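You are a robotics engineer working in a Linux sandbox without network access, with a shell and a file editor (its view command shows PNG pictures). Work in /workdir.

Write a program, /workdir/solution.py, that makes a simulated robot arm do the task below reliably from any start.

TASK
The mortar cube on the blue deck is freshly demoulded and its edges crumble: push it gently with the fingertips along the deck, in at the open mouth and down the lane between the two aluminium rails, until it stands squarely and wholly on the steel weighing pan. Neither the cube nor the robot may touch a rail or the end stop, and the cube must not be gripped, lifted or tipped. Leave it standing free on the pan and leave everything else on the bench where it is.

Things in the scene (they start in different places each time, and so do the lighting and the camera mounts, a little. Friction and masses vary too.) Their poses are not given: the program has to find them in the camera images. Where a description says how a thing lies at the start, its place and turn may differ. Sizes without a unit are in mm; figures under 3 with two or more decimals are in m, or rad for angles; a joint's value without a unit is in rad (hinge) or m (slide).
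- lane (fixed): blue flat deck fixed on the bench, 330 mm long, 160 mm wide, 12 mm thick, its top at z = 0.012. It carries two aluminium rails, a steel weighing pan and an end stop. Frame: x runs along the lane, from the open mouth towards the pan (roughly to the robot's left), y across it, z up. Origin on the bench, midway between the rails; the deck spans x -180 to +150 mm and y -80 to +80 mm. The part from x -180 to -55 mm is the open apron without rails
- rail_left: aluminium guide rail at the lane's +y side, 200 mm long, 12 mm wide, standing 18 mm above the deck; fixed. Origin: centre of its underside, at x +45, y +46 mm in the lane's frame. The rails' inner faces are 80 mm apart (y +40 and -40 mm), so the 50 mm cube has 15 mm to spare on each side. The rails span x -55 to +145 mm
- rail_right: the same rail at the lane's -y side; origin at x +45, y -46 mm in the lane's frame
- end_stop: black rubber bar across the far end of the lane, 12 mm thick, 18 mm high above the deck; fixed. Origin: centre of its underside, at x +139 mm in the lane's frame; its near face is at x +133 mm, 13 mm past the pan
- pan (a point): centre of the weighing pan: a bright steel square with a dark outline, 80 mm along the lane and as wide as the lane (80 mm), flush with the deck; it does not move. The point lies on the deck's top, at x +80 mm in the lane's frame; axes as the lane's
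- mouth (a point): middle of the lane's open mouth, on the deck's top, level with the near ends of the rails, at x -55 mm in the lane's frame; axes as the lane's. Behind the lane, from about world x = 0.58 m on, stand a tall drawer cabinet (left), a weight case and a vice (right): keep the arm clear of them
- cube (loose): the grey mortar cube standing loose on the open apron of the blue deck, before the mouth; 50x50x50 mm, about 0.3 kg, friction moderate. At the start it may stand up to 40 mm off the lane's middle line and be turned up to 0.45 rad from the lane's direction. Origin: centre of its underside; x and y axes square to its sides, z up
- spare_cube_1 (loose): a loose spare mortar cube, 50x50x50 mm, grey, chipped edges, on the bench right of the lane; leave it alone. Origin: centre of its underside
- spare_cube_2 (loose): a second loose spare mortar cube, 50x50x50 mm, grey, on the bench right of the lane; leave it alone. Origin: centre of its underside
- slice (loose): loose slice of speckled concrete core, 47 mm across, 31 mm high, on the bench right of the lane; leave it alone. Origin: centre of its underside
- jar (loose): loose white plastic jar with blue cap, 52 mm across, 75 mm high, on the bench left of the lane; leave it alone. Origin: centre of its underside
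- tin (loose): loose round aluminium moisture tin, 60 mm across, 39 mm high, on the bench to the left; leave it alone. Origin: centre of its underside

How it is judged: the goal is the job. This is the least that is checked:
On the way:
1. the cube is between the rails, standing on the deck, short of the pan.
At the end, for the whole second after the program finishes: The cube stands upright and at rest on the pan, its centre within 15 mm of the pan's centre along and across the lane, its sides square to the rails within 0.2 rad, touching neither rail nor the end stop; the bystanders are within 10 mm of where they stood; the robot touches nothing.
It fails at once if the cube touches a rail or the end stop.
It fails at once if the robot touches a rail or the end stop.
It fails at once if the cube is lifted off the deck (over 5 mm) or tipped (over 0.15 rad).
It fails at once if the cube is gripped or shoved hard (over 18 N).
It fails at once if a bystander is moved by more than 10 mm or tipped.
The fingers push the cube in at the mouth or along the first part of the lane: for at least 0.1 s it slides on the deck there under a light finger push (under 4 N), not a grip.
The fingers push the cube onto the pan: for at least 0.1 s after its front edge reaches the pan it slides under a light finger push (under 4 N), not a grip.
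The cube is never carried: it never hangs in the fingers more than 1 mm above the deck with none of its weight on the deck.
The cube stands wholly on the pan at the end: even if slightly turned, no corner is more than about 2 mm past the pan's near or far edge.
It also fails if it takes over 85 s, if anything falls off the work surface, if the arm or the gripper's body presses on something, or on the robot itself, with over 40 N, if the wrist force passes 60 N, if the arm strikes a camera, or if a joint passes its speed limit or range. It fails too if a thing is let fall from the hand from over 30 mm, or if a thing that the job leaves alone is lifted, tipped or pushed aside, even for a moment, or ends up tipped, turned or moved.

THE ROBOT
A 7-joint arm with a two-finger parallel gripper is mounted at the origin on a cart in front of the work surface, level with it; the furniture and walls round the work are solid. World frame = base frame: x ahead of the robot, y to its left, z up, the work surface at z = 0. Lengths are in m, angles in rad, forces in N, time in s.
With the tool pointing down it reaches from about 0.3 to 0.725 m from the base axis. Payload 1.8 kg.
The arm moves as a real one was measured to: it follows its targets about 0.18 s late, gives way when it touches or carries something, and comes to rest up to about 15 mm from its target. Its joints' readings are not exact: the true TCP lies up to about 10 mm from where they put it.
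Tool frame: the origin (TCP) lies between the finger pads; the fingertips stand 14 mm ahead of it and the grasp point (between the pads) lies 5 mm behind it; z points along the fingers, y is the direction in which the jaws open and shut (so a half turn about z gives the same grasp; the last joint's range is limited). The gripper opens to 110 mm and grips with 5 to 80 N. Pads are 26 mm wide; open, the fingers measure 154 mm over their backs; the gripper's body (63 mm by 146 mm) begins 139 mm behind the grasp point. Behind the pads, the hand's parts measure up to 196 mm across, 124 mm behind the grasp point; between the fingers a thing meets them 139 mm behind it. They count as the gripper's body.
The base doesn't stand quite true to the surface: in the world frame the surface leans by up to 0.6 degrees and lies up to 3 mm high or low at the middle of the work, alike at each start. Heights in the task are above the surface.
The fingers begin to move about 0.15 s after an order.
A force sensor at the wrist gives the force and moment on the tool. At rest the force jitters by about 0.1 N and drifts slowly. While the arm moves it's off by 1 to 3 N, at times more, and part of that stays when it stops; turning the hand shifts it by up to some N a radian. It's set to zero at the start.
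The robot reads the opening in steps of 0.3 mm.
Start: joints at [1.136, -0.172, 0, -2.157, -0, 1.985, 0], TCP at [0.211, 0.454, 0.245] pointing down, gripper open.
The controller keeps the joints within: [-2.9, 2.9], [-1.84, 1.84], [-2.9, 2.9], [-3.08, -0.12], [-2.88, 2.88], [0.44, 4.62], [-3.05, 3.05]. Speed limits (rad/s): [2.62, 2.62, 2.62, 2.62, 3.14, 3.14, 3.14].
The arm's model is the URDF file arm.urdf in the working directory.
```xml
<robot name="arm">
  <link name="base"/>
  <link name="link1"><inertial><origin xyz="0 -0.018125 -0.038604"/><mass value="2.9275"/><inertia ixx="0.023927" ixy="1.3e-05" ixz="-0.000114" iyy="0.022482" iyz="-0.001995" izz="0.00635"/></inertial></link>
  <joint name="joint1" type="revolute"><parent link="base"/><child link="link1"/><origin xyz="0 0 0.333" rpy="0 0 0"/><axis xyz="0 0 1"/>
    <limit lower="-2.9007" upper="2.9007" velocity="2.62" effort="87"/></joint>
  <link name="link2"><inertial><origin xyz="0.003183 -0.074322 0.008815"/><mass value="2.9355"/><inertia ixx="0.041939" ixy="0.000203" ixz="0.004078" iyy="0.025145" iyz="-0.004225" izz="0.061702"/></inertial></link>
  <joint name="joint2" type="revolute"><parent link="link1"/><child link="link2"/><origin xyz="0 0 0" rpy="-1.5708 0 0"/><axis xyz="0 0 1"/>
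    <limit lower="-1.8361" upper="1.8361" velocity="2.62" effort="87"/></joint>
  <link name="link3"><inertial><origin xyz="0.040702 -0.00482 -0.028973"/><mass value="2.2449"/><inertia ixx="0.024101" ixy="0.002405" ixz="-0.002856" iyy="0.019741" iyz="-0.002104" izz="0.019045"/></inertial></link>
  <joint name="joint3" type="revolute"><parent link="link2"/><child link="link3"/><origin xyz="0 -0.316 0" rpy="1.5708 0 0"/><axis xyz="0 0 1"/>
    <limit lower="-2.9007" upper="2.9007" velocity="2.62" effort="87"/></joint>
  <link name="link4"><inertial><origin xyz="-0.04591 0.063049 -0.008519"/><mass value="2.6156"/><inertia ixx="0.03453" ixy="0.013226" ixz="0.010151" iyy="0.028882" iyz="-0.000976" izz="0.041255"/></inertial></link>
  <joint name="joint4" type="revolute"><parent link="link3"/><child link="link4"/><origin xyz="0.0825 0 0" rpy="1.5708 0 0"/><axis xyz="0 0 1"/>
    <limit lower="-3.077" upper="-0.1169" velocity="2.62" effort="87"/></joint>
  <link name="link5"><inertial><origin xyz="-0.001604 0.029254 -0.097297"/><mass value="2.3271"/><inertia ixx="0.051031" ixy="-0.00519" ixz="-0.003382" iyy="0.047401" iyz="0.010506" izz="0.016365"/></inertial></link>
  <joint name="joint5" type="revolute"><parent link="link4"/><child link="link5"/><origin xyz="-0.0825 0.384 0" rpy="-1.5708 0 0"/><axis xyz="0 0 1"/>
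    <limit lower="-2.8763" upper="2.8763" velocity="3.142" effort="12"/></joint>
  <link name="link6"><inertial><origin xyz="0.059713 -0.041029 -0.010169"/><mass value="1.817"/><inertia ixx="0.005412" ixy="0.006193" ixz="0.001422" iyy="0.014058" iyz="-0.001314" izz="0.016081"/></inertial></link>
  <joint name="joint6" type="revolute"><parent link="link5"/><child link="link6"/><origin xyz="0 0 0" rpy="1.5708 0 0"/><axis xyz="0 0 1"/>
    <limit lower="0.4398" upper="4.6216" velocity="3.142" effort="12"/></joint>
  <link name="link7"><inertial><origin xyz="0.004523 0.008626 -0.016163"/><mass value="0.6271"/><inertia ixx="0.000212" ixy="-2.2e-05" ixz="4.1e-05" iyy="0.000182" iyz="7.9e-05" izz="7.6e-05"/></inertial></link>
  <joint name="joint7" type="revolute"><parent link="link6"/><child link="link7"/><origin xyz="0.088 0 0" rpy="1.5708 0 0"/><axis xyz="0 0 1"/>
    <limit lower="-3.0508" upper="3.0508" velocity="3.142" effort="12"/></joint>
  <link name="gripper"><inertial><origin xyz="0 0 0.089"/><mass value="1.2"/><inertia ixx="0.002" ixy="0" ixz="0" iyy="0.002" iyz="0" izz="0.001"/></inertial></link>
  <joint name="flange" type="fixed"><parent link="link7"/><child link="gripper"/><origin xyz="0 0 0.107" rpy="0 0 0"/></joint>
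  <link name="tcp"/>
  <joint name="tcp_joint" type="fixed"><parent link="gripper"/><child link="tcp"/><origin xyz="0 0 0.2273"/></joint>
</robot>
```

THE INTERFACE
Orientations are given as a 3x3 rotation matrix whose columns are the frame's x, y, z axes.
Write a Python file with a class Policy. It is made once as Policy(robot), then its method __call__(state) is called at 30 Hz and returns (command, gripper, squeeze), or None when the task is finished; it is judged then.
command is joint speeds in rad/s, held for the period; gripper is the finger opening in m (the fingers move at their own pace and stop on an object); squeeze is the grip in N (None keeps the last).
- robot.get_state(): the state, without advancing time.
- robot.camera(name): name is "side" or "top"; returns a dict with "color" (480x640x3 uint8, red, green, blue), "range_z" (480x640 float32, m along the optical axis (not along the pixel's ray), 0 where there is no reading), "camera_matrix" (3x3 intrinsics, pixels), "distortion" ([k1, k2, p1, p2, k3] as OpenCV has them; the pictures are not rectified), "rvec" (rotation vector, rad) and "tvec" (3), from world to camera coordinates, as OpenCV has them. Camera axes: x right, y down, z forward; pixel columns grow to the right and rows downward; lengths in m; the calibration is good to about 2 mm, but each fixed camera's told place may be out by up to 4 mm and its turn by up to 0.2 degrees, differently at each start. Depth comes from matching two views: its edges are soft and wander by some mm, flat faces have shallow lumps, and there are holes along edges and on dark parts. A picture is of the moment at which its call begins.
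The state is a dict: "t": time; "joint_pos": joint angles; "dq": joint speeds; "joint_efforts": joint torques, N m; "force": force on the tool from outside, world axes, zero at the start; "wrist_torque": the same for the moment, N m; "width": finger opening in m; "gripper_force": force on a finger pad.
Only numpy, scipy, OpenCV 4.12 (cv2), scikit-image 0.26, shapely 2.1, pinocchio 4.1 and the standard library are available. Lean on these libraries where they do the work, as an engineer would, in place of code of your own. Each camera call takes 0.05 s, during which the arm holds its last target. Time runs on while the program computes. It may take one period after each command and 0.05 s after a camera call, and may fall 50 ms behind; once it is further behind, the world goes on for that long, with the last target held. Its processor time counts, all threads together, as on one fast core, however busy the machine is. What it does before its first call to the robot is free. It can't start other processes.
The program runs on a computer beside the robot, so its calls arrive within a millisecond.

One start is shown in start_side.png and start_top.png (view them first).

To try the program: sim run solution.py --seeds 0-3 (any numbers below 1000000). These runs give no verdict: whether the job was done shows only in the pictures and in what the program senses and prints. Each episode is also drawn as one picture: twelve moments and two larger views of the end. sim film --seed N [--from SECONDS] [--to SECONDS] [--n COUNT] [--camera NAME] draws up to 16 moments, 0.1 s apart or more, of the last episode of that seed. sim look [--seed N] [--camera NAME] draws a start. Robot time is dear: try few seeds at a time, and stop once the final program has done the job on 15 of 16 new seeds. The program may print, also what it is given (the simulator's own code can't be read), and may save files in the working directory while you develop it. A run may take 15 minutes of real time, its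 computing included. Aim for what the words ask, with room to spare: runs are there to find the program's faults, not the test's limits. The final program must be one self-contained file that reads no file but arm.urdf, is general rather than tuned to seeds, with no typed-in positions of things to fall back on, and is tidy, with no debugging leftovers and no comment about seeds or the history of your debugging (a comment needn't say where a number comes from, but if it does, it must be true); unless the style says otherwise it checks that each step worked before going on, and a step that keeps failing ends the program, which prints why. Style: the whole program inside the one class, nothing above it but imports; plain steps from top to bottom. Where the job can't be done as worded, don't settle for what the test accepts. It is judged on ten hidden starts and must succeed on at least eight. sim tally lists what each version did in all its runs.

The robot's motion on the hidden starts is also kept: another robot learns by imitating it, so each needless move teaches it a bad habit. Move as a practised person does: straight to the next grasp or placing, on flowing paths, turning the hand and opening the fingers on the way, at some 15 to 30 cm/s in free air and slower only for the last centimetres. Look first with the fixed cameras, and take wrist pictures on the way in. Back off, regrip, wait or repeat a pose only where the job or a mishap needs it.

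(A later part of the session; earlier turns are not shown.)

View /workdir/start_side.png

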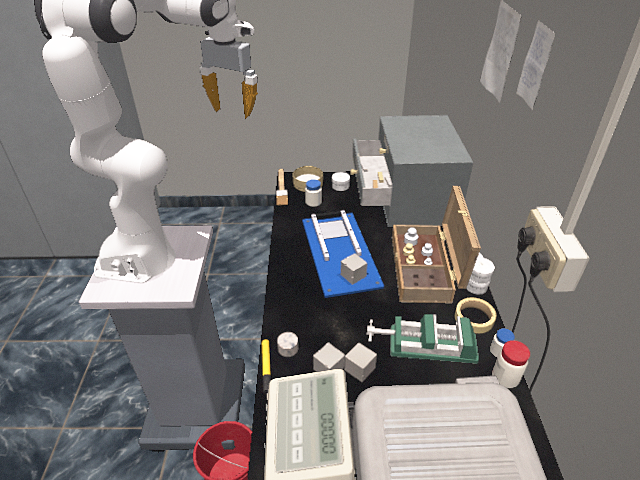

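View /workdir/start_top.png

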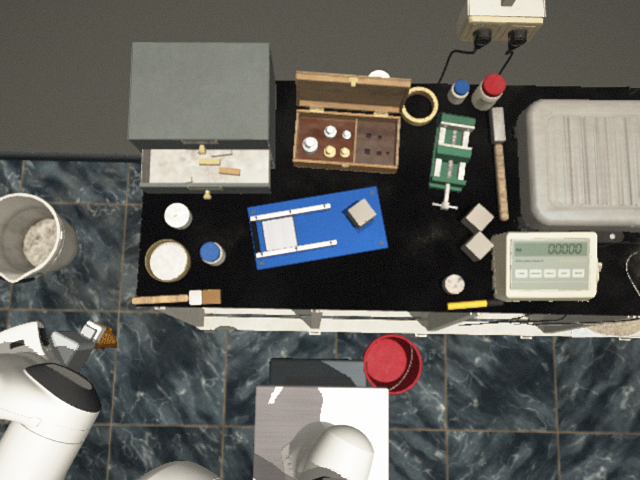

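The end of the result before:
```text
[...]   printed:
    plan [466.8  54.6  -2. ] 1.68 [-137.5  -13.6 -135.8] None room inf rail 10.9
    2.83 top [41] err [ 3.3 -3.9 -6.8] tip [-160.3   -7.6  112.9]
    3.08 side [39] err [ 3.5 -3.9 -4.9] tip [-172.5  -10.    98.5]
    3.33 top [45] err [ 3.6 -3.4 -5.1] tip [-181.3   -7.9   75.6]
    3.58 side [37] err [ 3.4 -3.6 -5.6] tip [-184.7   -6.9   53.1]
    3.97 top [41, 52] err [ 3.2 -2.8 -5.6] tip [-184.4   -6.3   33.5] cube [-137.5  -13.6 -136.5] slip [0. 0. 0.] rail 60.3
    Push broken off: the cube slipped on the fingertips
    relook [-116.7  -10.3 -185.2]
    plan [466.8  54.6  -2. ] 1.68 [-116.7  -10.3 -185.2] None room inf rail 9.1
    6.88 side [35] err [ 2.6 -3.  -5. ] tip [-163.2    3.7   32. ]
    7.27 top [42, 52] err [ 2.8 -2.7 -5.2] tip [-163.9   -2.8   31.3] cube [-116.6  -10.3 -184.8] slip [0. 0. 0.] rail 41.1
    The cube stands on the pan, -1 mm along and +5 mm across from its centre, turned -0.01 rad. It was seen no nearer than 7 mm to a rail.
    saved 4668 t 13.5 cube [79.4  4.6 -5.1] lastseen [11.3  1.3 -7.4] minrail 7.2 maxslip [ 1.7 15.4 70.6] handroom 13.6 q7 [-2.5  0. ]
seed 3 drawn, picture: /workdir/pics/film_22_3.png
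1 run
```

```bash
cd /workdir; sed -n 1,345p solution.py; awk 'length>120' solution.py
```

```text
import itertools

import cv2
import numpy as np
import pinocchio as pin
from scipy import ndimage
from scipy.spatial import cKDTree
from scipy.spatial.transform import Rotation


class Policy:
    """Steers the cube onto the pan with two fingertips spread on one of its faces.

    Everything is in the lane's frame unless it says world.
    A cube pose is (x, y, heading); the heading is the way it goes when pushed on its rear face.
    A hand pose is (x, y, z of the point between the tips, heading of the tool's x axis,
    x and y of the tool's z axis).
    """

    DT = 1 / 30

    # The lane and the cube.
    DECK_TOP = 0.012
    MOUTH_X = -0.055
    PAN_X = 0.080
    RAIL_Y = 0.040
    HALF = 0.025

    # The fingers: tip ahead of the TCP, half the pad's width, opening while pushing.
    TIP = 0.014
    PAD = 0.013
    OPENING = 0.030

    # Pushing.
    PUSH_Z = DECK_TOP + 0.025
    STANDOFF = 0.009
    MAX_SLANT = 0.35      # sideways over forward motion that friction at the tips holds
    MAX_LEVER = 0.012     # how far from the middle of the tips the push may act
    SPREAD = 0.027 ** 2   # mean square distance of the cube's support from its centre
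    STEER_SPEED = 0.028
    LANE_SPEED = 0.055
    AIR_SPEED = 0.30
    MAX_PUSHES = 5

    # The arm's spring, damper and friction, fitted to its logged motion: at the joints and at the flange.
    JOINT_SPRING = np.diag([40, 30, 50, 25, 35, 25, 10])
    JOINT_DAMPER = np.diag([6.2, 6.9, 7.3, 6.4, 4.0, 2.9, 1.6])
    FLANGE_SPRING = np.diag([390, 390, 390, 15, 15, 15])
    FLANGE_DAMPER = np.diag([38, 38, 38, 2.2, 2.2, 2.2])
    FRICTION = np.array([0.9, 1.1, 0.7, 1.2, 1.0, 0.5, 0.5])
    DELAY = 0.04
    # World offset of the true TCP from the joints' reading, as typically measured over the deck;
    # the cameras refine it in every run.
    USUAL_TCP_ERROR = np.array([0.001, 0.005, -0.007])

    def __init__(self, robot):
        self.model = pin.buildModelFromUrdf("arm.urdf")
        self.data = self.model.createData()
        self.tcp = self.model.getFrameId("tcp")
        self.flange = self.model.getFrameId("gripper")
        self.robot = robot
        self.mounts = {}
        self.least_room = np.inf
        self.cube_corners = self.box((-self.HALF, self.HALF), (-self.HALF, self.HALF),
                                     (self.DECK_TOP, self.DECK_TOP + 2 * self.HALF))
        self.steps = self.job()

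    def __call__(self, state):
        self.state = state
        try:
            return next(self.steps, None)
        except RuntimeError as reason:
            print("Stopped:", reason)
            return None

    # ------------------------------------------------------------------ the job

    def job(self):
        # 1. Find the lane, the cube and whatever stands near them.
        top, side = self.picture("top"), self.picture("side")
        self.find_lane_and_cube(top, side)
        self.find_obstacles(top)
        self.start_servo()

        on_deck = False
        for _ in range(self.MAX_PUSHES):
            # 2. Choose a face: for the push down the lane, or for a short push that lines the cube up first.
            start, line_up, headings = self.choose_push()

            # 3. Bring the fingertips up behind that face, measuring on the way where they really are.
            if on_deck:
                yield from self.go_round_cube(start, headings)
            else:
                yield from self.come_down(start, headings)
            on_deck = True

            # 4. Push, watching the cube. After lining up, or if the push goes astray, choose again.
            trouble = yield from self.push(start, line_up)
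            if trouble:
                print("Push broken off:", trouble)
                yield from self.back_off_and_look()
            if trouble or line_up is not None:
                continue

            # 5. Leave the cube standing free and check where it is.
            yield from self.withdraw()
            on_deck = False
            if self.cube_is_on_pan():
                print(f"The cube stands on the pan, {1000 * (self.cube[0] - self.PAN_X):+.0f} mm along and "
                      f"{1000 * self.cube[1]:+.0f} mm across from its centre, turned {self.cube[2]:+.2f} rad. "
                      f"It was seen no nearer than {1000 * self.least_room:.0f} mm to a rail.")
                return
        if on_deck:
            yield from self.withdraw()
        raise RuntimeError(f"the cube is not on the pan after {self.MAX_PUSHES} pushes")

    def come_down(self, start, headings):
        """Sweep over the cube and down behind it."""
        goal = self.stance(self.moved(start, -self.STANDOFF), self.jaw_heading(headings, self.hand[3]))
        behind = -self.turn(start[2])[:, 0]
        above, level = goal.copy(), goal.copy()
        above[2] += 0.085
        above[:3] -= 0.02 * behind
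        level[2] += 0.03
        level[:3] += 0.002 * behind
        yield from self.follow([self.hand, above, level, goal], [self.AIR_SPEED, 0.10, 0.06],
                               rounding=0.02, end_speed=0.02, cameras=("top", "side", "top", "side"))
        if self.finger_sightings == 0:
            raise RuntimeError("the cameras did not find the fingertips")

    def go_round_cube(self, start, headings):
        """Back off the face just pushed and swing round the cube to the next."""
        swing = (start[2] - self.held[2] + np.pi) % (2 * np.pi) - np.pi
        goal = self.stance(self.moved(start, -self.STANDOFF), self.jaw_heading(headings, self.hand[3] + swing))
        stations = []
        for share in np.linspace(0, 1, 9):
            angle = (1 - share) * swing
            bulge = self.HALF * (abs(np.cos(angle)) + abs(np.sin(angle)) - 1) + 0.005 * np.sin(np.pi * share)
            pose = self.stance(self.moved(start - [0, 0, angle], -self.STANDOFF - bulge), goal[3] - angle)
            pose[3:] = self.hand[3:] + share * (goal[3:] - self.hand[3:])
            stations.append(pose)
        stations = np.array(stations)
        free = abs(goal[3] - self.hand[3] - swing) < 1 and min(map(self.hand_room, stations[1:-1])) > 0.006
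        if free:
            yield from self.follow([self.hand, *stations], [0.05] + [0.18] * 8,
                                   rounding=0.004, end_speed=0.02, cameras=("side",))
        else:
            yield from self.withdraw()
            yield from self.come_down(start, headings)

    def push(self, start, line_up):
        """Push to the pan, or by line_up = (curvature, length). Returns what went wrong, if anything."""
        # held is where the fingers are told to have the cube; slip is how the real one lies relative to that.
        self.held = self.moved(start, -self.STANDOFF)
        self.slip = np.zeros(3)
        travel, unseen, speed, twist = -self.STANDOFF, 0.0, 0.02, np.zeros(2)
        usual_force = self.state["force"]
        for tick in itertools.count():
            # The cube's outline shows only against the blue, so the last stretch goes by the fingers alone.
            camera = "top" if np.cos(self.held[2]) > 0.5 else "side"
            if self.held[0] > 0.03 or (tick % 6 == 3 and self.watch(camera, pushing=True)):
                unseen = 0.0
            cube = self.moved(self.held, *self.slip[:2], np.clip(self.slip[2], -0.08, 0.08))
            left = self.PAN_X - cube[0] if line_up is None else line_up[1] - travel - self.slip[0]

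            trouble = None
            usual_force = usual_force + 0.06 * (self.state["force"] - usual_force)
            if np.linalg.norm(self.state["force"] - usual_force) > 8:
                trouble = "the fingers met something that does not give way"
            elif abs(self.slip[1]) > 0.012 or abs(self.slip[2]) > 0.3:
                trouble = "the cube slipped on the fingertips"
            elif travel > 0.01 and self.rail_room(cube[None])[0] < 0.003:
                trouble = "the cube came close to a rail"
            elif unseen > 0.06:
                trouble = "the cube went out of sight"
            if trouble:
                return trouble
            if left < 0.0005:
                self.cube = self.moved(self.held, *self.slip)
                return None

            if travel > 0:
                wanted = self.steer(cube[None], self.slip[1])[0] if line_up is None else (0, line_up[0])
                twist += 0.5 * (wanted - twist)
            cruise = np.interp(cube[0], [self.MOUTH_X - 0.02, self.MOUTH_X + 0.01],
                               [self.STEER_SPEED, self.LANE_SPEED])
            elapsed = min(self.state["t"] - self.servo_time, 0.1)
            speed = min(speed + 0.1 * elapsed, cruise, np.sqrt(0.2 * left))
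            step = speed * elapsed
            slant, curvature = twist
            self.held = self.moved(self.held, step * np.cos(slant), step * np.sin(slant), step * curvature)
            travel += step
            unseen += step
            yield self.servo(self.stance(self.held, self.hand[3] + step * curvature))

    def back_off_and_look(self):
        behind = np.append(-self.turn(self.held[2])[:, 0], np.zeros(3))
        yield from self.follow([self.hand, self.hand + 0.012 * behind], [0.05], rounding=0.001)
        for _ in range(6):
            yield self.servo(self.hand)
        if self.held[0] > 0.03:
            self.cube[:2] = self.cube_top(self.picture("top"))
            return
        for camera in ("top", "side"):
            view = self.picture(camera)
            cube, support = max((self.fit_cube(view, self.moved(self.cube, ahead), 0.01, 0.3)
                                 for ahead in (0, 0.007, 0.014)), key=lambda fit: fit[1])
            if support >= 25:
                self.cube = cube
                return
        raise RuntimeError("the cube was not found again after a broken-off push")

    def withdraw(self):
        """Slide back off the cube, then up and away."""
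        behind = np.append(-self.turn(self.held[2])[:, 0], np.zeros(3))
        up = np.eye(6)[2]
        path = [self.hand, self.hand + 0.016 * behind, self.hand + 0.04 * behind + 0.07 * up]
        yield from self.follow(path, [0.06, 0.2], rounding=0.005)
        for _ in range(6):
            yield self.servo(self.hand)

    def cube_is_on_pan(self):
        self.cube[:2] = self.cube_top(self.picture("top"))
        ahead, across = self.cube[0] - self.PAN_X, self.cube[1]
        if ahead < -0.009:
            return False
        if ahead > 0.013 or abs(across) > 0.012 or abs(self.cube[2]) > 0.15:
            raise RuntimeError(f"the cube is askew on the pan, at {self.cube.round(3)}")
        return True

    # ------------------------------------------------------------------ planning the pushes

    def choose_push(self):
        """Chooses between pushing down the lane at once and lining the cube up first.

        Returns the cube's pose headed for the push, (curvature, length) if it is a lining-up push,
        and the headings the hand will push in from here to the pan.
        """
        faces = np.array([self.facing(self.cube, quarter) for quarter in (-2, -1, 0, 1)])
        cramped = self.crowding(faces)
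        direct = cramped + self.lane_risk(faces)
        extra_push = 3.0
        best = np.argmin(direct)
        if direct[best] < extra_push or self.cube[0] > self.MOUTH_X:
            return faces[best], None, [faces[best, 2], 0]

        options = np.array(list(itertools.product(range(4), np.linspace(-0.8, 0.8, 5) * self.MAX_LEVER / self.SPREAD,
                                                  np.arange(0.01, 0.056, 0.005))))
        face, curvature, length = options[:, 0].astype(int), options[:, 1], options[:, 2]
        ends, room = faces[face], np.inf
        for _ in range(5):
            ends = self.advanced(ends, 0, curvature, length / 5)
            room = np.minimum(room, self.rail_room(ends))
        ends[:, 2] = (ends[:, 2] + np.pi / 4) % (np.pi / 2) - np.pi / 4
        off_apron = (ends[:, 0] < -0.145) | (abs(ends[:, 1]) > 0.045)
        cost = (extra_push + cramped[face] + self.risk(room) + self.lane_risk(ends) + 100 * off_apron
                + 10 * length + 0.01 * abs(curvature) + 0.2 * abs(faces[face, 2]) + 1.5 * ends[:, 2] ** 2)
        shortlist = np.argsort(cost)[:12]
        cost[shortlist] += self.crowding(ends[shortlist])
        option = shortlist[np.argmin(cost[shortlist])]
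        if min(cost[option], direct[best]) > 25:
            raise RuntimeError("there is no room to push the cube into the lane")
        if direct[best] < cost[option]:
            return faces[best], None, [faces[best, 2], 0]
        start = faces[face[option]]
        headings = [start[2], start[2] + curvature[option] * length[option], ends[option, 2], 0]
        return start, (curvature[option], length[option]), headings

    def crowding(self, cubes):
        """Rates how near the hand comes to an obstacle when it stands behind each cube."""
        rooms = np.array([self.hand_room(self.stance(self.moved(cube, -self.STANDOFF), cube[2])) for cube in cubes])
        return (np.maximum(0.010 - rooms, 0) / 0.0015) ** 2

    def lane_risk(self, cubes):
        """Tries the steered push in thought and rates how near it comes to a rail."""
        backwards = abs(cubes[:, 2]) > 1.1
        room = np.full(len(cubes), np.inf)
        for _ in range(24):
            cubes = self.advanced(cubes, *self.steer(cubes).T, 0.005)
            room = np.minimum(room, self.rail_room(cubes))
        return self.risk(room) + 100 * backwards

    @staticmethod
    def risk(room):
        return (np.maximum(0.013 - room, 0) / 0.0025) ** 2

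    def steer(self, cubes, shift=0.0):
        """The (slant, curvature) that best centres and squares each cube while it stays flat on both tips."""
        grid = np.linspace(-1, 1, 9)
        slant, lever = (g.ravel() for g in np.meshgrid(grid * self.MAX_SLANT, grid * self.MAX_LEVER))
        curvature = -(self.HALF * np.sin(slant) + (lever - shift) * np.cos(slant)) / self.SPREAD
        x, y, heading = cubes.T[:, :, None]
        ahead = np.clip(abs(x - (self.MOUTH_X - 0.005)), 0.025, 0.045)
        end_y = y + ahead * np.sin(heading + slant + curvature * ahead / 2)
        end_heading = heading + curvature * ahead
        cost = end_y ** 2 + (0.025 * end_heading) ** 2 + (0.006 * slant) ** 2
        weight = np.exp((cost.min(1, keepdims=True) - cost) / 0.0025 ** 2)
        return weight @ np.c_[slant, curvature] / weight.sum(1, keepdims=True)

    def rail_room(self, cubes):
        along = np.linspace(-self.HALF, self.HALF, 7)
        rim = np.concatenate([(self.HALF + 1j * along) * 1j ** k for k in range(4)])
        points = cubes[:, :1] + 1j * cubes[:, 1:2] + np.exp(1j * cubes[:, 2:]) * rim
        return np.hypot(np.maximum(self.MOUTH_X - points.real, 0),
                        np.maximum(self.RAIL_Y - abs(points.imag), 0)).min(1)

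    def hand_room(self, hand):
        """Distance from the fingers and the gripper's body to the nearest obstacle."""
        rings = np.concatenate([self.finger(sign, self.OPENING, np.arange(0, 0.13, 0.005)) for sign in (-1, 1)])
        body = self.box(np.linspace(-0.032, 0.032, 5), np.linspace(-0.098, 0.098, 14), (-0.129, -0.17, -0.21))
        position, rotation = self.tool_pose(hand)
        return self.obstacles.query(np.vstack([rings, body]) @ rotation.T + position,
                                    distance_upper_bound=0.03)[0].min()

    def jaw_heading(self, headings, near):
        """The tool heading for the first of these push headings that keeps the last joint in range for all of them."""
        half_turns = np.pi * np.arange(-2, 3)
        world = np.add.outer(half_turns, headings) + self.lane_yaw
        beyond = np.maximum(abs(world + 0.5) - 2.5, 0).max(1)
        jaws = headings[0] + half_turns
        return jaws[np.argmin(100 * beyond + abs(jaws - near))]

    def stance(self, cube, jaw):
        """The hand pose whose tips touch the cube's rear face."""
        forward = self.turn(cube[2])[:, 0]
        # Lean away from the top camera's line of sight, and always enough for the tips to touch first.
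        sight = self.lane_rotation @ ([cube[0], cube[1], 0] - self.top_camera)
        lean = np.sin(0.5 - sight[1] / sight[2]) * np.clip(2 * forward[0] - 0.3, 0, 1) * self.lane_rotation[1]
        lean = lean + max(0.15 - lean @ forward, 0) * forward
        hand = np.array([0, 0, 0, jaw, *lean[:2]])
        across_pad = self.tool_pose(hand)[1][:, 0]
        hand[:3] = ([cube[0], cube[1], self.PUSH_Z] - self.HALF * forward
                    - self.PAD * across_pad * np.sign(across_pad @ forward))
        return hand

    # ------------------------------------------------------------------ moving the arm

    def start_servo(self):
        self.reference = self.state["joint_pos"].copy()
        self.target, self.expected = self.reference.copy(), self.reference.copy()
        self.velocity, self.integral = np.zeros(7), np.zeros(7)
        self.servo_time = self.state["t"] - self.DT
        self.tcp_error = self.USUAL_TCP_ERROR @ self.lane_rotation
        self.applied_error = self.tcp_error.copy()
        self.tcp_covariance = np.eye(3) * 0.006 ** 2
            misses = np.array([((self.project(view, place(trial, points)) - edges) * normals).sum(1) for trial in trials])
```

```bash
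cd /workdir; python3 - <<'E'
s=open('solution.py').read()
def rep(a,b):
    global s
    assert s.count(a)==1,(a,s.count(a)); s=s.replace(a,b)
rep("# sideways over forward motion that friction at the tips holds","# widest angle between the cube's course and its heading")
rep("""            misses = np.array([((self.project(view, place(trial, points)) - edges) * normals).sum(1) for trial in trials])
""","""            pixels = np.array([self.project(view, place(trial, points)) for trial in trials])
            misses = ((pixels - edges) * normals).sum(2)
""")
rep('''    def back_off_and_look(self):
''','''    def back_off_and_look(self):
        """Let go of the cube after a mishap and find it afresh."""
''')
rep('"""Tries the steered push in thought and rates','"""Predicts the steered push from each cube pose and rates')
rep("how near it comes to a rail.","how near it gets to a rail.")
open('solution.py','w').write(s)
E
cat > dev/sweep.py <<'E'
import sys,numpy as np,io,contextlib
sys.path.insert(0,'.')
from solution import Policy as S
from scipy.spatial import cKDTree
from multiprocessing import Pool
np.set_printoptions(precision=3,suppress=True,linewidth=200)
def run(seed):
    g=np.random.default_rng(seed); u=lambda a,b:a+(b-a)*g.beta(.5,.5)
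    lane=np.array([u(.45,.58),u(-.12,.09),u(1.42,1.88)]); cube=np.array([u(-.142,-.105),u(-.045,.045),g.uniform(-.78,.78)])
    class R:
        t=0
        def get_state(s): return dict(t=s.t,joint_pos=p.expected-p.velocity*.057 if hasattr(p,'expected') else np.array([1.136,-.172,0,-2.157,0,1.985,0]),force=np.zeros(3))
    class T(S):
        n=0;ph=0;wd=0
        def picture(s,n): pass
        def find_lane_and_cube(s,*a):
            s.cube=cube.copy();s.lane_origin=np.r_[lane[:2],0];s.lane_yaw=lane[2];s.lane_rotation=s.turn(lane[2]);s.top_camera=(np.array([.32,.03,1.35])-s.lane_origin)@s.lane_rotation
        def find_obstacles(s,t): s.obstacles=cKDTree(np.vstack(s.rails(np.linspace(-.055,.145,41))))
        def watch(s,c,pushing):
            r.t+=.05;s.state=r.get_state();s.finger_sightings+=1
            if pushing: s.least_room=min(s.least_room,s.rail_room(s.held[None])[0])
            return True
        def cube_is_on_pan(s): return True
        def push(s,*a): s.n+=1;s.ph=1; x=yield from super().push(*a); s.ph=0;s.t0=r.t; return x
        def withdraw(s): s.wd+=1; yield from super().withdraw()
    r=R();p=T(r);p.t0=-9;Q=[];V=[];hr=1;cr=1;o=io.StringIO()
    F=np.concatenate([p.finger(k,.03,np.arange(0,.06,.005)) for k in(-1,1)])
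    with contextlib.redirect_stdout(o):
        while (c:=p(r.get_state())) is not None:
            r.t+=1/30;Q.append(p.expected);V.append(abs(p.velocity).max())
            if len(Q)%3==0:
                a,B=p.tool_in_lane(p.expected);W=F@B.T+a+p.tcp_error; hr=min(hr,p.obstacles.query(W)[0].min())
                if not p.ph and r.t-p.t0>.6: cr=min(cr,np.linalg.norm(np.maximum(abs((W-[*p.cube[:2],.037])@p.turn(p.cube[2]))-.025,0),axis=1).min())
    Q=np.array(Q);m=np.minimum(Q-p.model.lowerPositionLimit,p.model.upperPositionLimit-Q).min()
    return o.getvalue(),np.r_[lane,cube],np.array([p.n,p.wd,r.t,m,max(V),hr,cr,p.least_room])
with Pool(4) as P: out=P.map(run,range(300))
A=np.array([o[2] for o in out]);print('pushes withdraws t jointroom vmax handrail handcube cuberail');print(A.min(0),A.max(0),A.mean(0),sep='\n')
for m,c,a in out:
    if not m.startswith('The cube') or a[0]>2 or a[1]>1 or a[3]<.12 or a[5]<.008 or a[6]<.005: print(m[:50].strip(),c,a)
E
OMP_NUM_THREADS=1 python3 dev/sweep.py
```

```text
pushes withdraws t jointroom vmax handrail handcube cuberail
[1.    1.    9.417 0.113 0.618 0.013 0.007 0.006]
[ 2.     2.    15.017  0.807  2.142  0.018  0.008  0.015]
[ 1.457  1.003 11.857  0.46   1.142  0.015  0.008  0.012]
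The cube stands on the pan, -0 mm along and -0 mm [ 0.465  0.017  1.441 -0.109  0.043 -0.17 ] [ 2.     1.    12.817  0.113  2.091  0.015  0.008  0.013]
The cube stands on the pan, -0 mm along and +0 mm [ 0.459  0.066  1.735 -0.139  0.016  0.662] [ 2.     2.    15.017  0.365  1.837  0.014  0.007  0.014]
```

```bash
cd /workdir; sim run solution.py --seeds 100-107
```

```text
seed 100: ran (13.39 s, 0.07 s of it while the program computed)
  peaks (forces smoothed over 0.04 s; joint_speed as a share of its limit): {'wrist_N': 1.36, 'joint_speed': 0.42}
  printed:
    The cube stands on the pan, +1 mm along and +2 mm across from its centre, turned -0.01 rad. It was seen no nearer than 10 mm to a rail.
seed 101: ran (11.92 s, 0.06 s of it while the program computed)
  peaks (forces smoothed over 0.04 s; joint_speed as a share of its limit): {'wrist_N': 1.31, 'joint_speed': 0.3}
  printed:
    The cube stands on the pan, -3 mm along and +8 mm across from its centre, turned +0.00 rad. It was seen no nearer than 9 mm to a rail.
seed 102: ran (14.15 s, 0.08 s of it while the program computed)
  peaks (forces smoothed over 0.04 s; joint_speed as a share of its limit): {'wrist_N': 1.34, 'joint_speed': 0.35}
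  printed:
    The cube stands on the pan, -4 mm along and +4 mm across from its centre, turned +0.00 rad. It was seen no nearer than 11 mm to a rail.
seed 103: ran (12.05 s, 0.05 s of it while the program computed)
  peaks (forces smoothed over 0.04 s; joint_speed as a share of its limit): {'wrist_N': 1.36, 'joint_speed': 0.34}
  printed:
    The cube stands on the pan, +0 mm along and +4 mm across from its centre, turned +0.00 rad. It was seen no nearer than 13 mm to a rail.
seed 104: ran (13.54 s, 0.07 s of it while the program computed)
  peaks (forces smoothed over 0.04 s; joint_speed as a share of its limit): {'wrist_N': 1.56, 'joint_speed': 0.54}
  printed:
    The cube stands on the pan, +1 mm along and +3 mm across from its centre, turned +0.00 rad. It was seen no nearer than 12 mm to a rail.
seed 105: ran (11.59 s, 0.06 s of it while the program computed)
  peaks (forces smoothed over 0.04 s; joint_speed as a share of its limit): {'wrist_N': 1.38, 'joint_speed': 0.36}
  printed:
    The cube stands on the pan, +2 mm along and +3 mm across from its centre, turned -0.01 rad. It was seen no nearer than 10 mm to a rail.
seed 106: ran (12.31 s, 0.06 s of it while the program computed)
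  peaks (forces smoothed over 0.04 s; joint_speed as a share of its limit): {'wrist_N': 1.3, 'joint_speed': 0.3}
  printed:
    The cube stands on the pan, -0 mm along and +4 mm across from its centre, turned +0.00 rad. It was seen no nearer than 8 mm to a rail.
seed 107: ran (13.26 s, 0.06 s of it while the program computed)
  peaks (forces smoothed over 0.04 s; joint_speed as a share of its limit): {'wrist_N': 1.38, 'joint_speed': 0.34}
  printed:
    The cube stands on the pan, -1 mm along and +4 mm across from its centre, turned -0.01 rad. It was seen no nearer than 12 mm to a rail.
seed 100 drawn, picture: /workdir/pics/film_30_100.png
seed 101 drawn, picture: /workdir/pics/film_30_101.png
seed 102 drawn, picture: /workdir/pics/film_30_102.png
seed 103 drawn, picture: /workdir/pics/film_30_103.png
seed 104 drawn, picture: /workdir/pics/film_30_104.png
seed 105 drawn, picture: /workdir/pics/film_30_105.png
seed 106 drawn, picture: /workdir/pics/film_30_106.png
seed 107 drawn, picture: /workdir/pics/film_30_107.png
8 run
```

```bash
cd /workdir; cat > dev/ends.py <<'E'
import cv2,sys,numpy as np
T=[cv2.resize(cv2.imread(f)[675:][140:330,170:500],None,fx=1.6,fy=1.6,interpolation=cv2.INTER_CUBIC) for f in sys.argv[1:]]
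cv2.imwrite('pics/a.png',cv2.convertScaleAbs(np.vstack([np.hstack(T[i:i+4]) for i in range(0,len(T),4)]),alpha=1.4))
E
python3 dev/ends.py pics/film_30_10?.png; sim film --seed 104 --from 2.5 --to 10 --n 16 --camera top
```

View /workdir/pics/a.png

```text
picture: /workdir/pics/part_0_104.png
```

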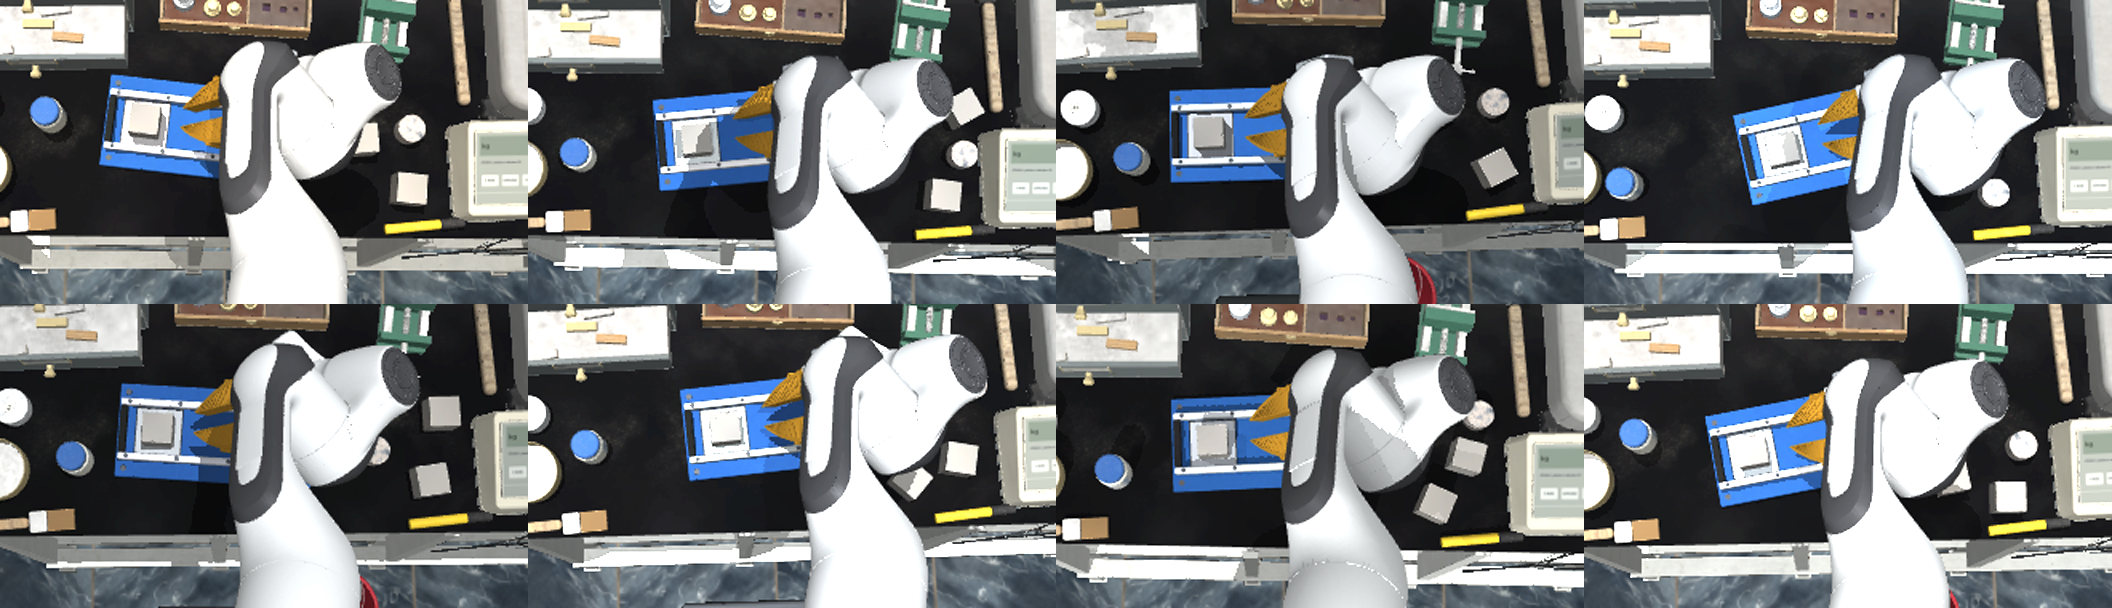

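```bash
cd /workdir; sim run solution.py --seeds 108-115 | grep -v drawn; python3 dev/ends.py $(for i in $(seq 108 115); do ls pics/film_*_$i.png; done); sim tally | tail -8
```

View /workdir/pics/a.png

View /workdir/pics/part_0_104.png

```text
seed 108: ran (12.67 s, 0.05 s of it while the program computed)
  peaks (forces smoothed over 0.04 s; joint_speed as a share of its limit): {'wrist_N': 1.31, 'joint_speed': 0.32}
  printed:
    The cube stands on the pan, -1 mm along and +4 mm across from its centre, turned +0.00 rad. It was seen no nearer than 11 mm to a rail.
seed 109: ran (12.83 s, 0.05 s of it while the program computed)
  peaks (forces smoothed over 0.04 s; joint_speed as a share of its limit): {'wrist_N': 1.36, 'joint_speed': 0.39}
  printed:
    The cube stands on the pan, -0 mm along and +4 mm across from its centre, turned +0.01 rad. It was seen no nearer than 12 mm to a rail.
seed 110: ran (11.61 s, 0.06 s of it while the program computed)
  peaks (forces smoothed over 0.04 s; joint_speed as a share of its limit): {'wrist_N': 1.38, 'joint_speed': 0.44}
  printed:
    The cube stands on the pan, -1 mm along and +3 mm across from its centre, turned -0.01 rad. It was seen no nearer than 11 mm to a rail.
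seed 111: ran (12.7 s, 0.05 s of it while the program computed)
  peaks (forces smoothed over 0.04 s; joint_speed as a share of its limit): {'wrist_N': 1.35, 'joint_speed': 0.31}
  printed:
    The cube stands on the pan, -0 mm along and +3 mm across from its centre, turned -0.00 rad. It was seen no nearer than 12 mm to a rail.
seed 112: ran (13.9 s, 0.07 s of it while the program computed)
  peaks (forces smoothed over 0.04 s; joint_speed as a share of its limit): {'wrist_N': 1.54, 'joint_speed': 0.53}
  printed:
    The cube stands on the pan, -2 mm along and +3 mm across from its centre, turned +0.00 rad. It was seen no nearer than 14 mm to a rail.
seed 113: ran (14.38 s, 0.07 s of it while the program computed)
  peaks (forces smoothed over 0.04 s; joint_speed as a share of its limit): {'wrist_N': 1.36, 'joint_speed': 0.24}
  printed:
    The cube stands on the pan, -2 mm along and +2 mm across from its centre, turned -0.01 rad. It was seen no nearer than 13 mm to a rail.
seed 114: ran (13.57 s, 0.07 s of it while the program computed)
  peaks (forces smoothed over 0.04 s; joint_speed as a share of its limit): {'wrist_N': 1.4, 'joint_speed': 0.47}
  printed:
    The cube stands on the pan, -1 mm along and +5 mm across from its centre, turned +0.00 rad. It was seen no nearer than 13 mm to a rail.
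seed 115: ran (12.19 s, 0.06 s of it while the program computed)
  peaks (forces smoothed over 0.04 s; joint_speed as a share of its limit): {'wrist_N': 1.39, 'joint_speed': 0.43}
  printed:
    The cube stands on the pan, +3 mm along and +3 mm across from its centre, turned +0.01 rad. It was seen no nearer than 7 mm to a rail.
8 run
version 3, dev/w.py: 2 runs, on seeds 0-1; peak wrist force 2 N, highest fall 0 mm, largest shift of a thing to be left alone 0 mm
version 4, dev/w.py: 1 runs, on seeds 3; peak wrist force 2 N, highest fall 0 mm, largest shift of a thing to be left alone 0 mm
version 5, dev/w.py: 3 runs, on seeds 4-5,7; peak wrist force 2 N, highest fall 0 mm, largest shift of a thing to be left alone 0 mm
version 6, dev/w.py: 4 runs, on seeds 7,22,31,41; peak wrist force 1 N, highest fall 0 mm, largest shift of a thing to be left alone 0 mm
version 7, dev/w.py: 3 runs, on seeds 16,19,25; peak wrist force 1 N, highest fall 0 mm, largest shift of a thing to be left alone 0 mm
version 8, dev/w2.py: 1 runs, on seeds 13; peak wrist force 1 N, highest fall 0 mm, largest shift of a thing to be left alone 0 mm
version 9, dev/w2.py: 1 runs, on seeds 3; peak wrist force 1 N, highest fall 0 mm, largest shift of a thing to be left alone 0 mm
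version 10, solution.py as it stands: 16 runs, on seeds 100-115; peak wrist force 2 N, highest fall 0 mm, largest shift of a thing to be left alone 0 mm
```

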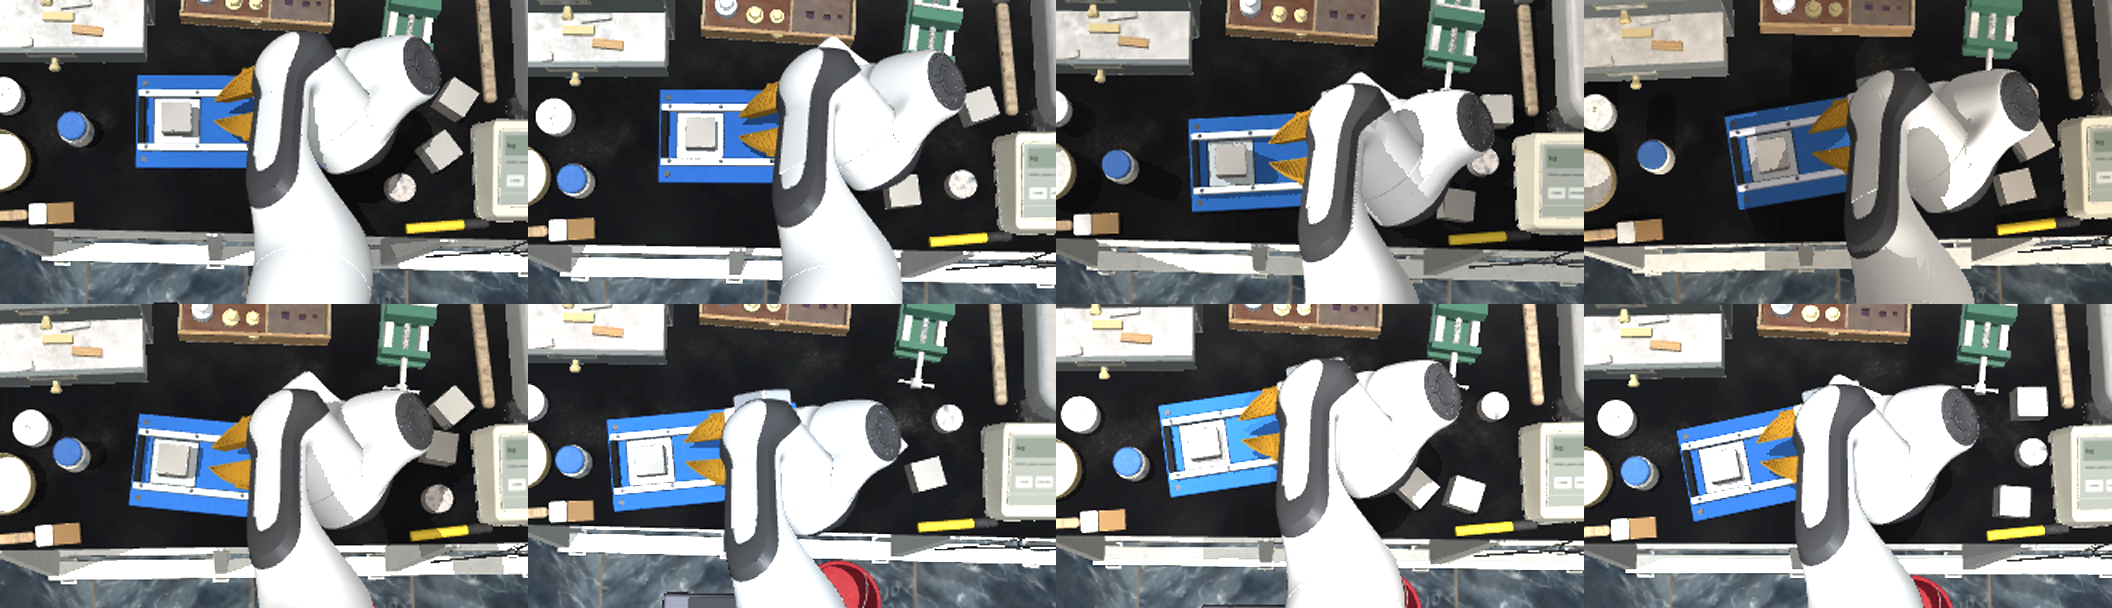

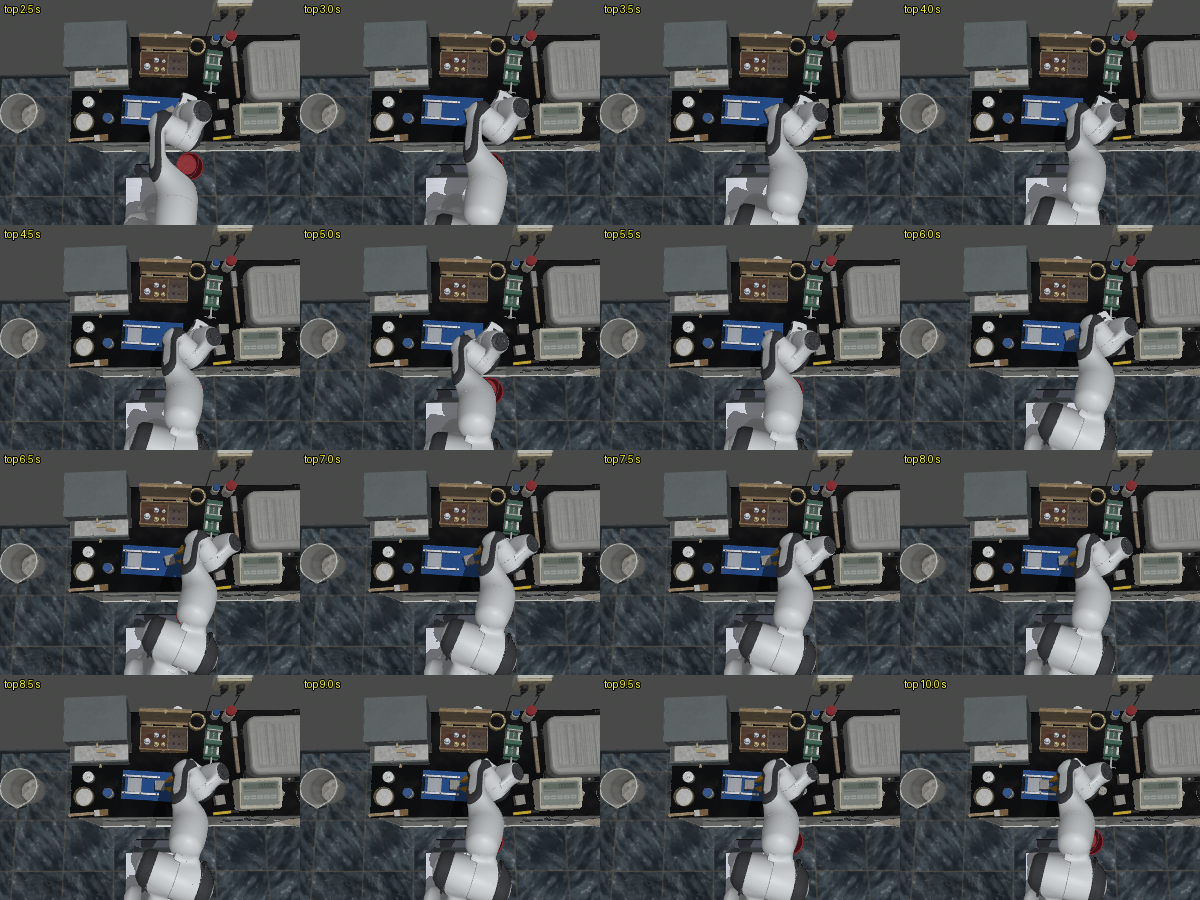

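```bash
cd /workdir; sim tally | head -4
```

```text
version 1, dev/probe.py: 6 runs, on seeds 0-5; peak wrist force 0 N, highest fall 0 mm, largest shift of a thing to be left alone 0 mm
version 2, dev/probe2.py: 1 runs, on seeds 0; peak wrist force 40 N, highest fall 0 mm, largest shift of a thing to be left alone 0 mm
version 3, dev/w.py: 2 runs, on seeds 0-1; peak wrist force 2 N, highest fall 0 mm, largest shift of a thing to be left alone 0 mm
version 4, dev/w.py: 1 runs, on seeds 3; peak wrist force 2 N, highest fall 0 mm, largest shift of a thing to be left alone 0 mm
```

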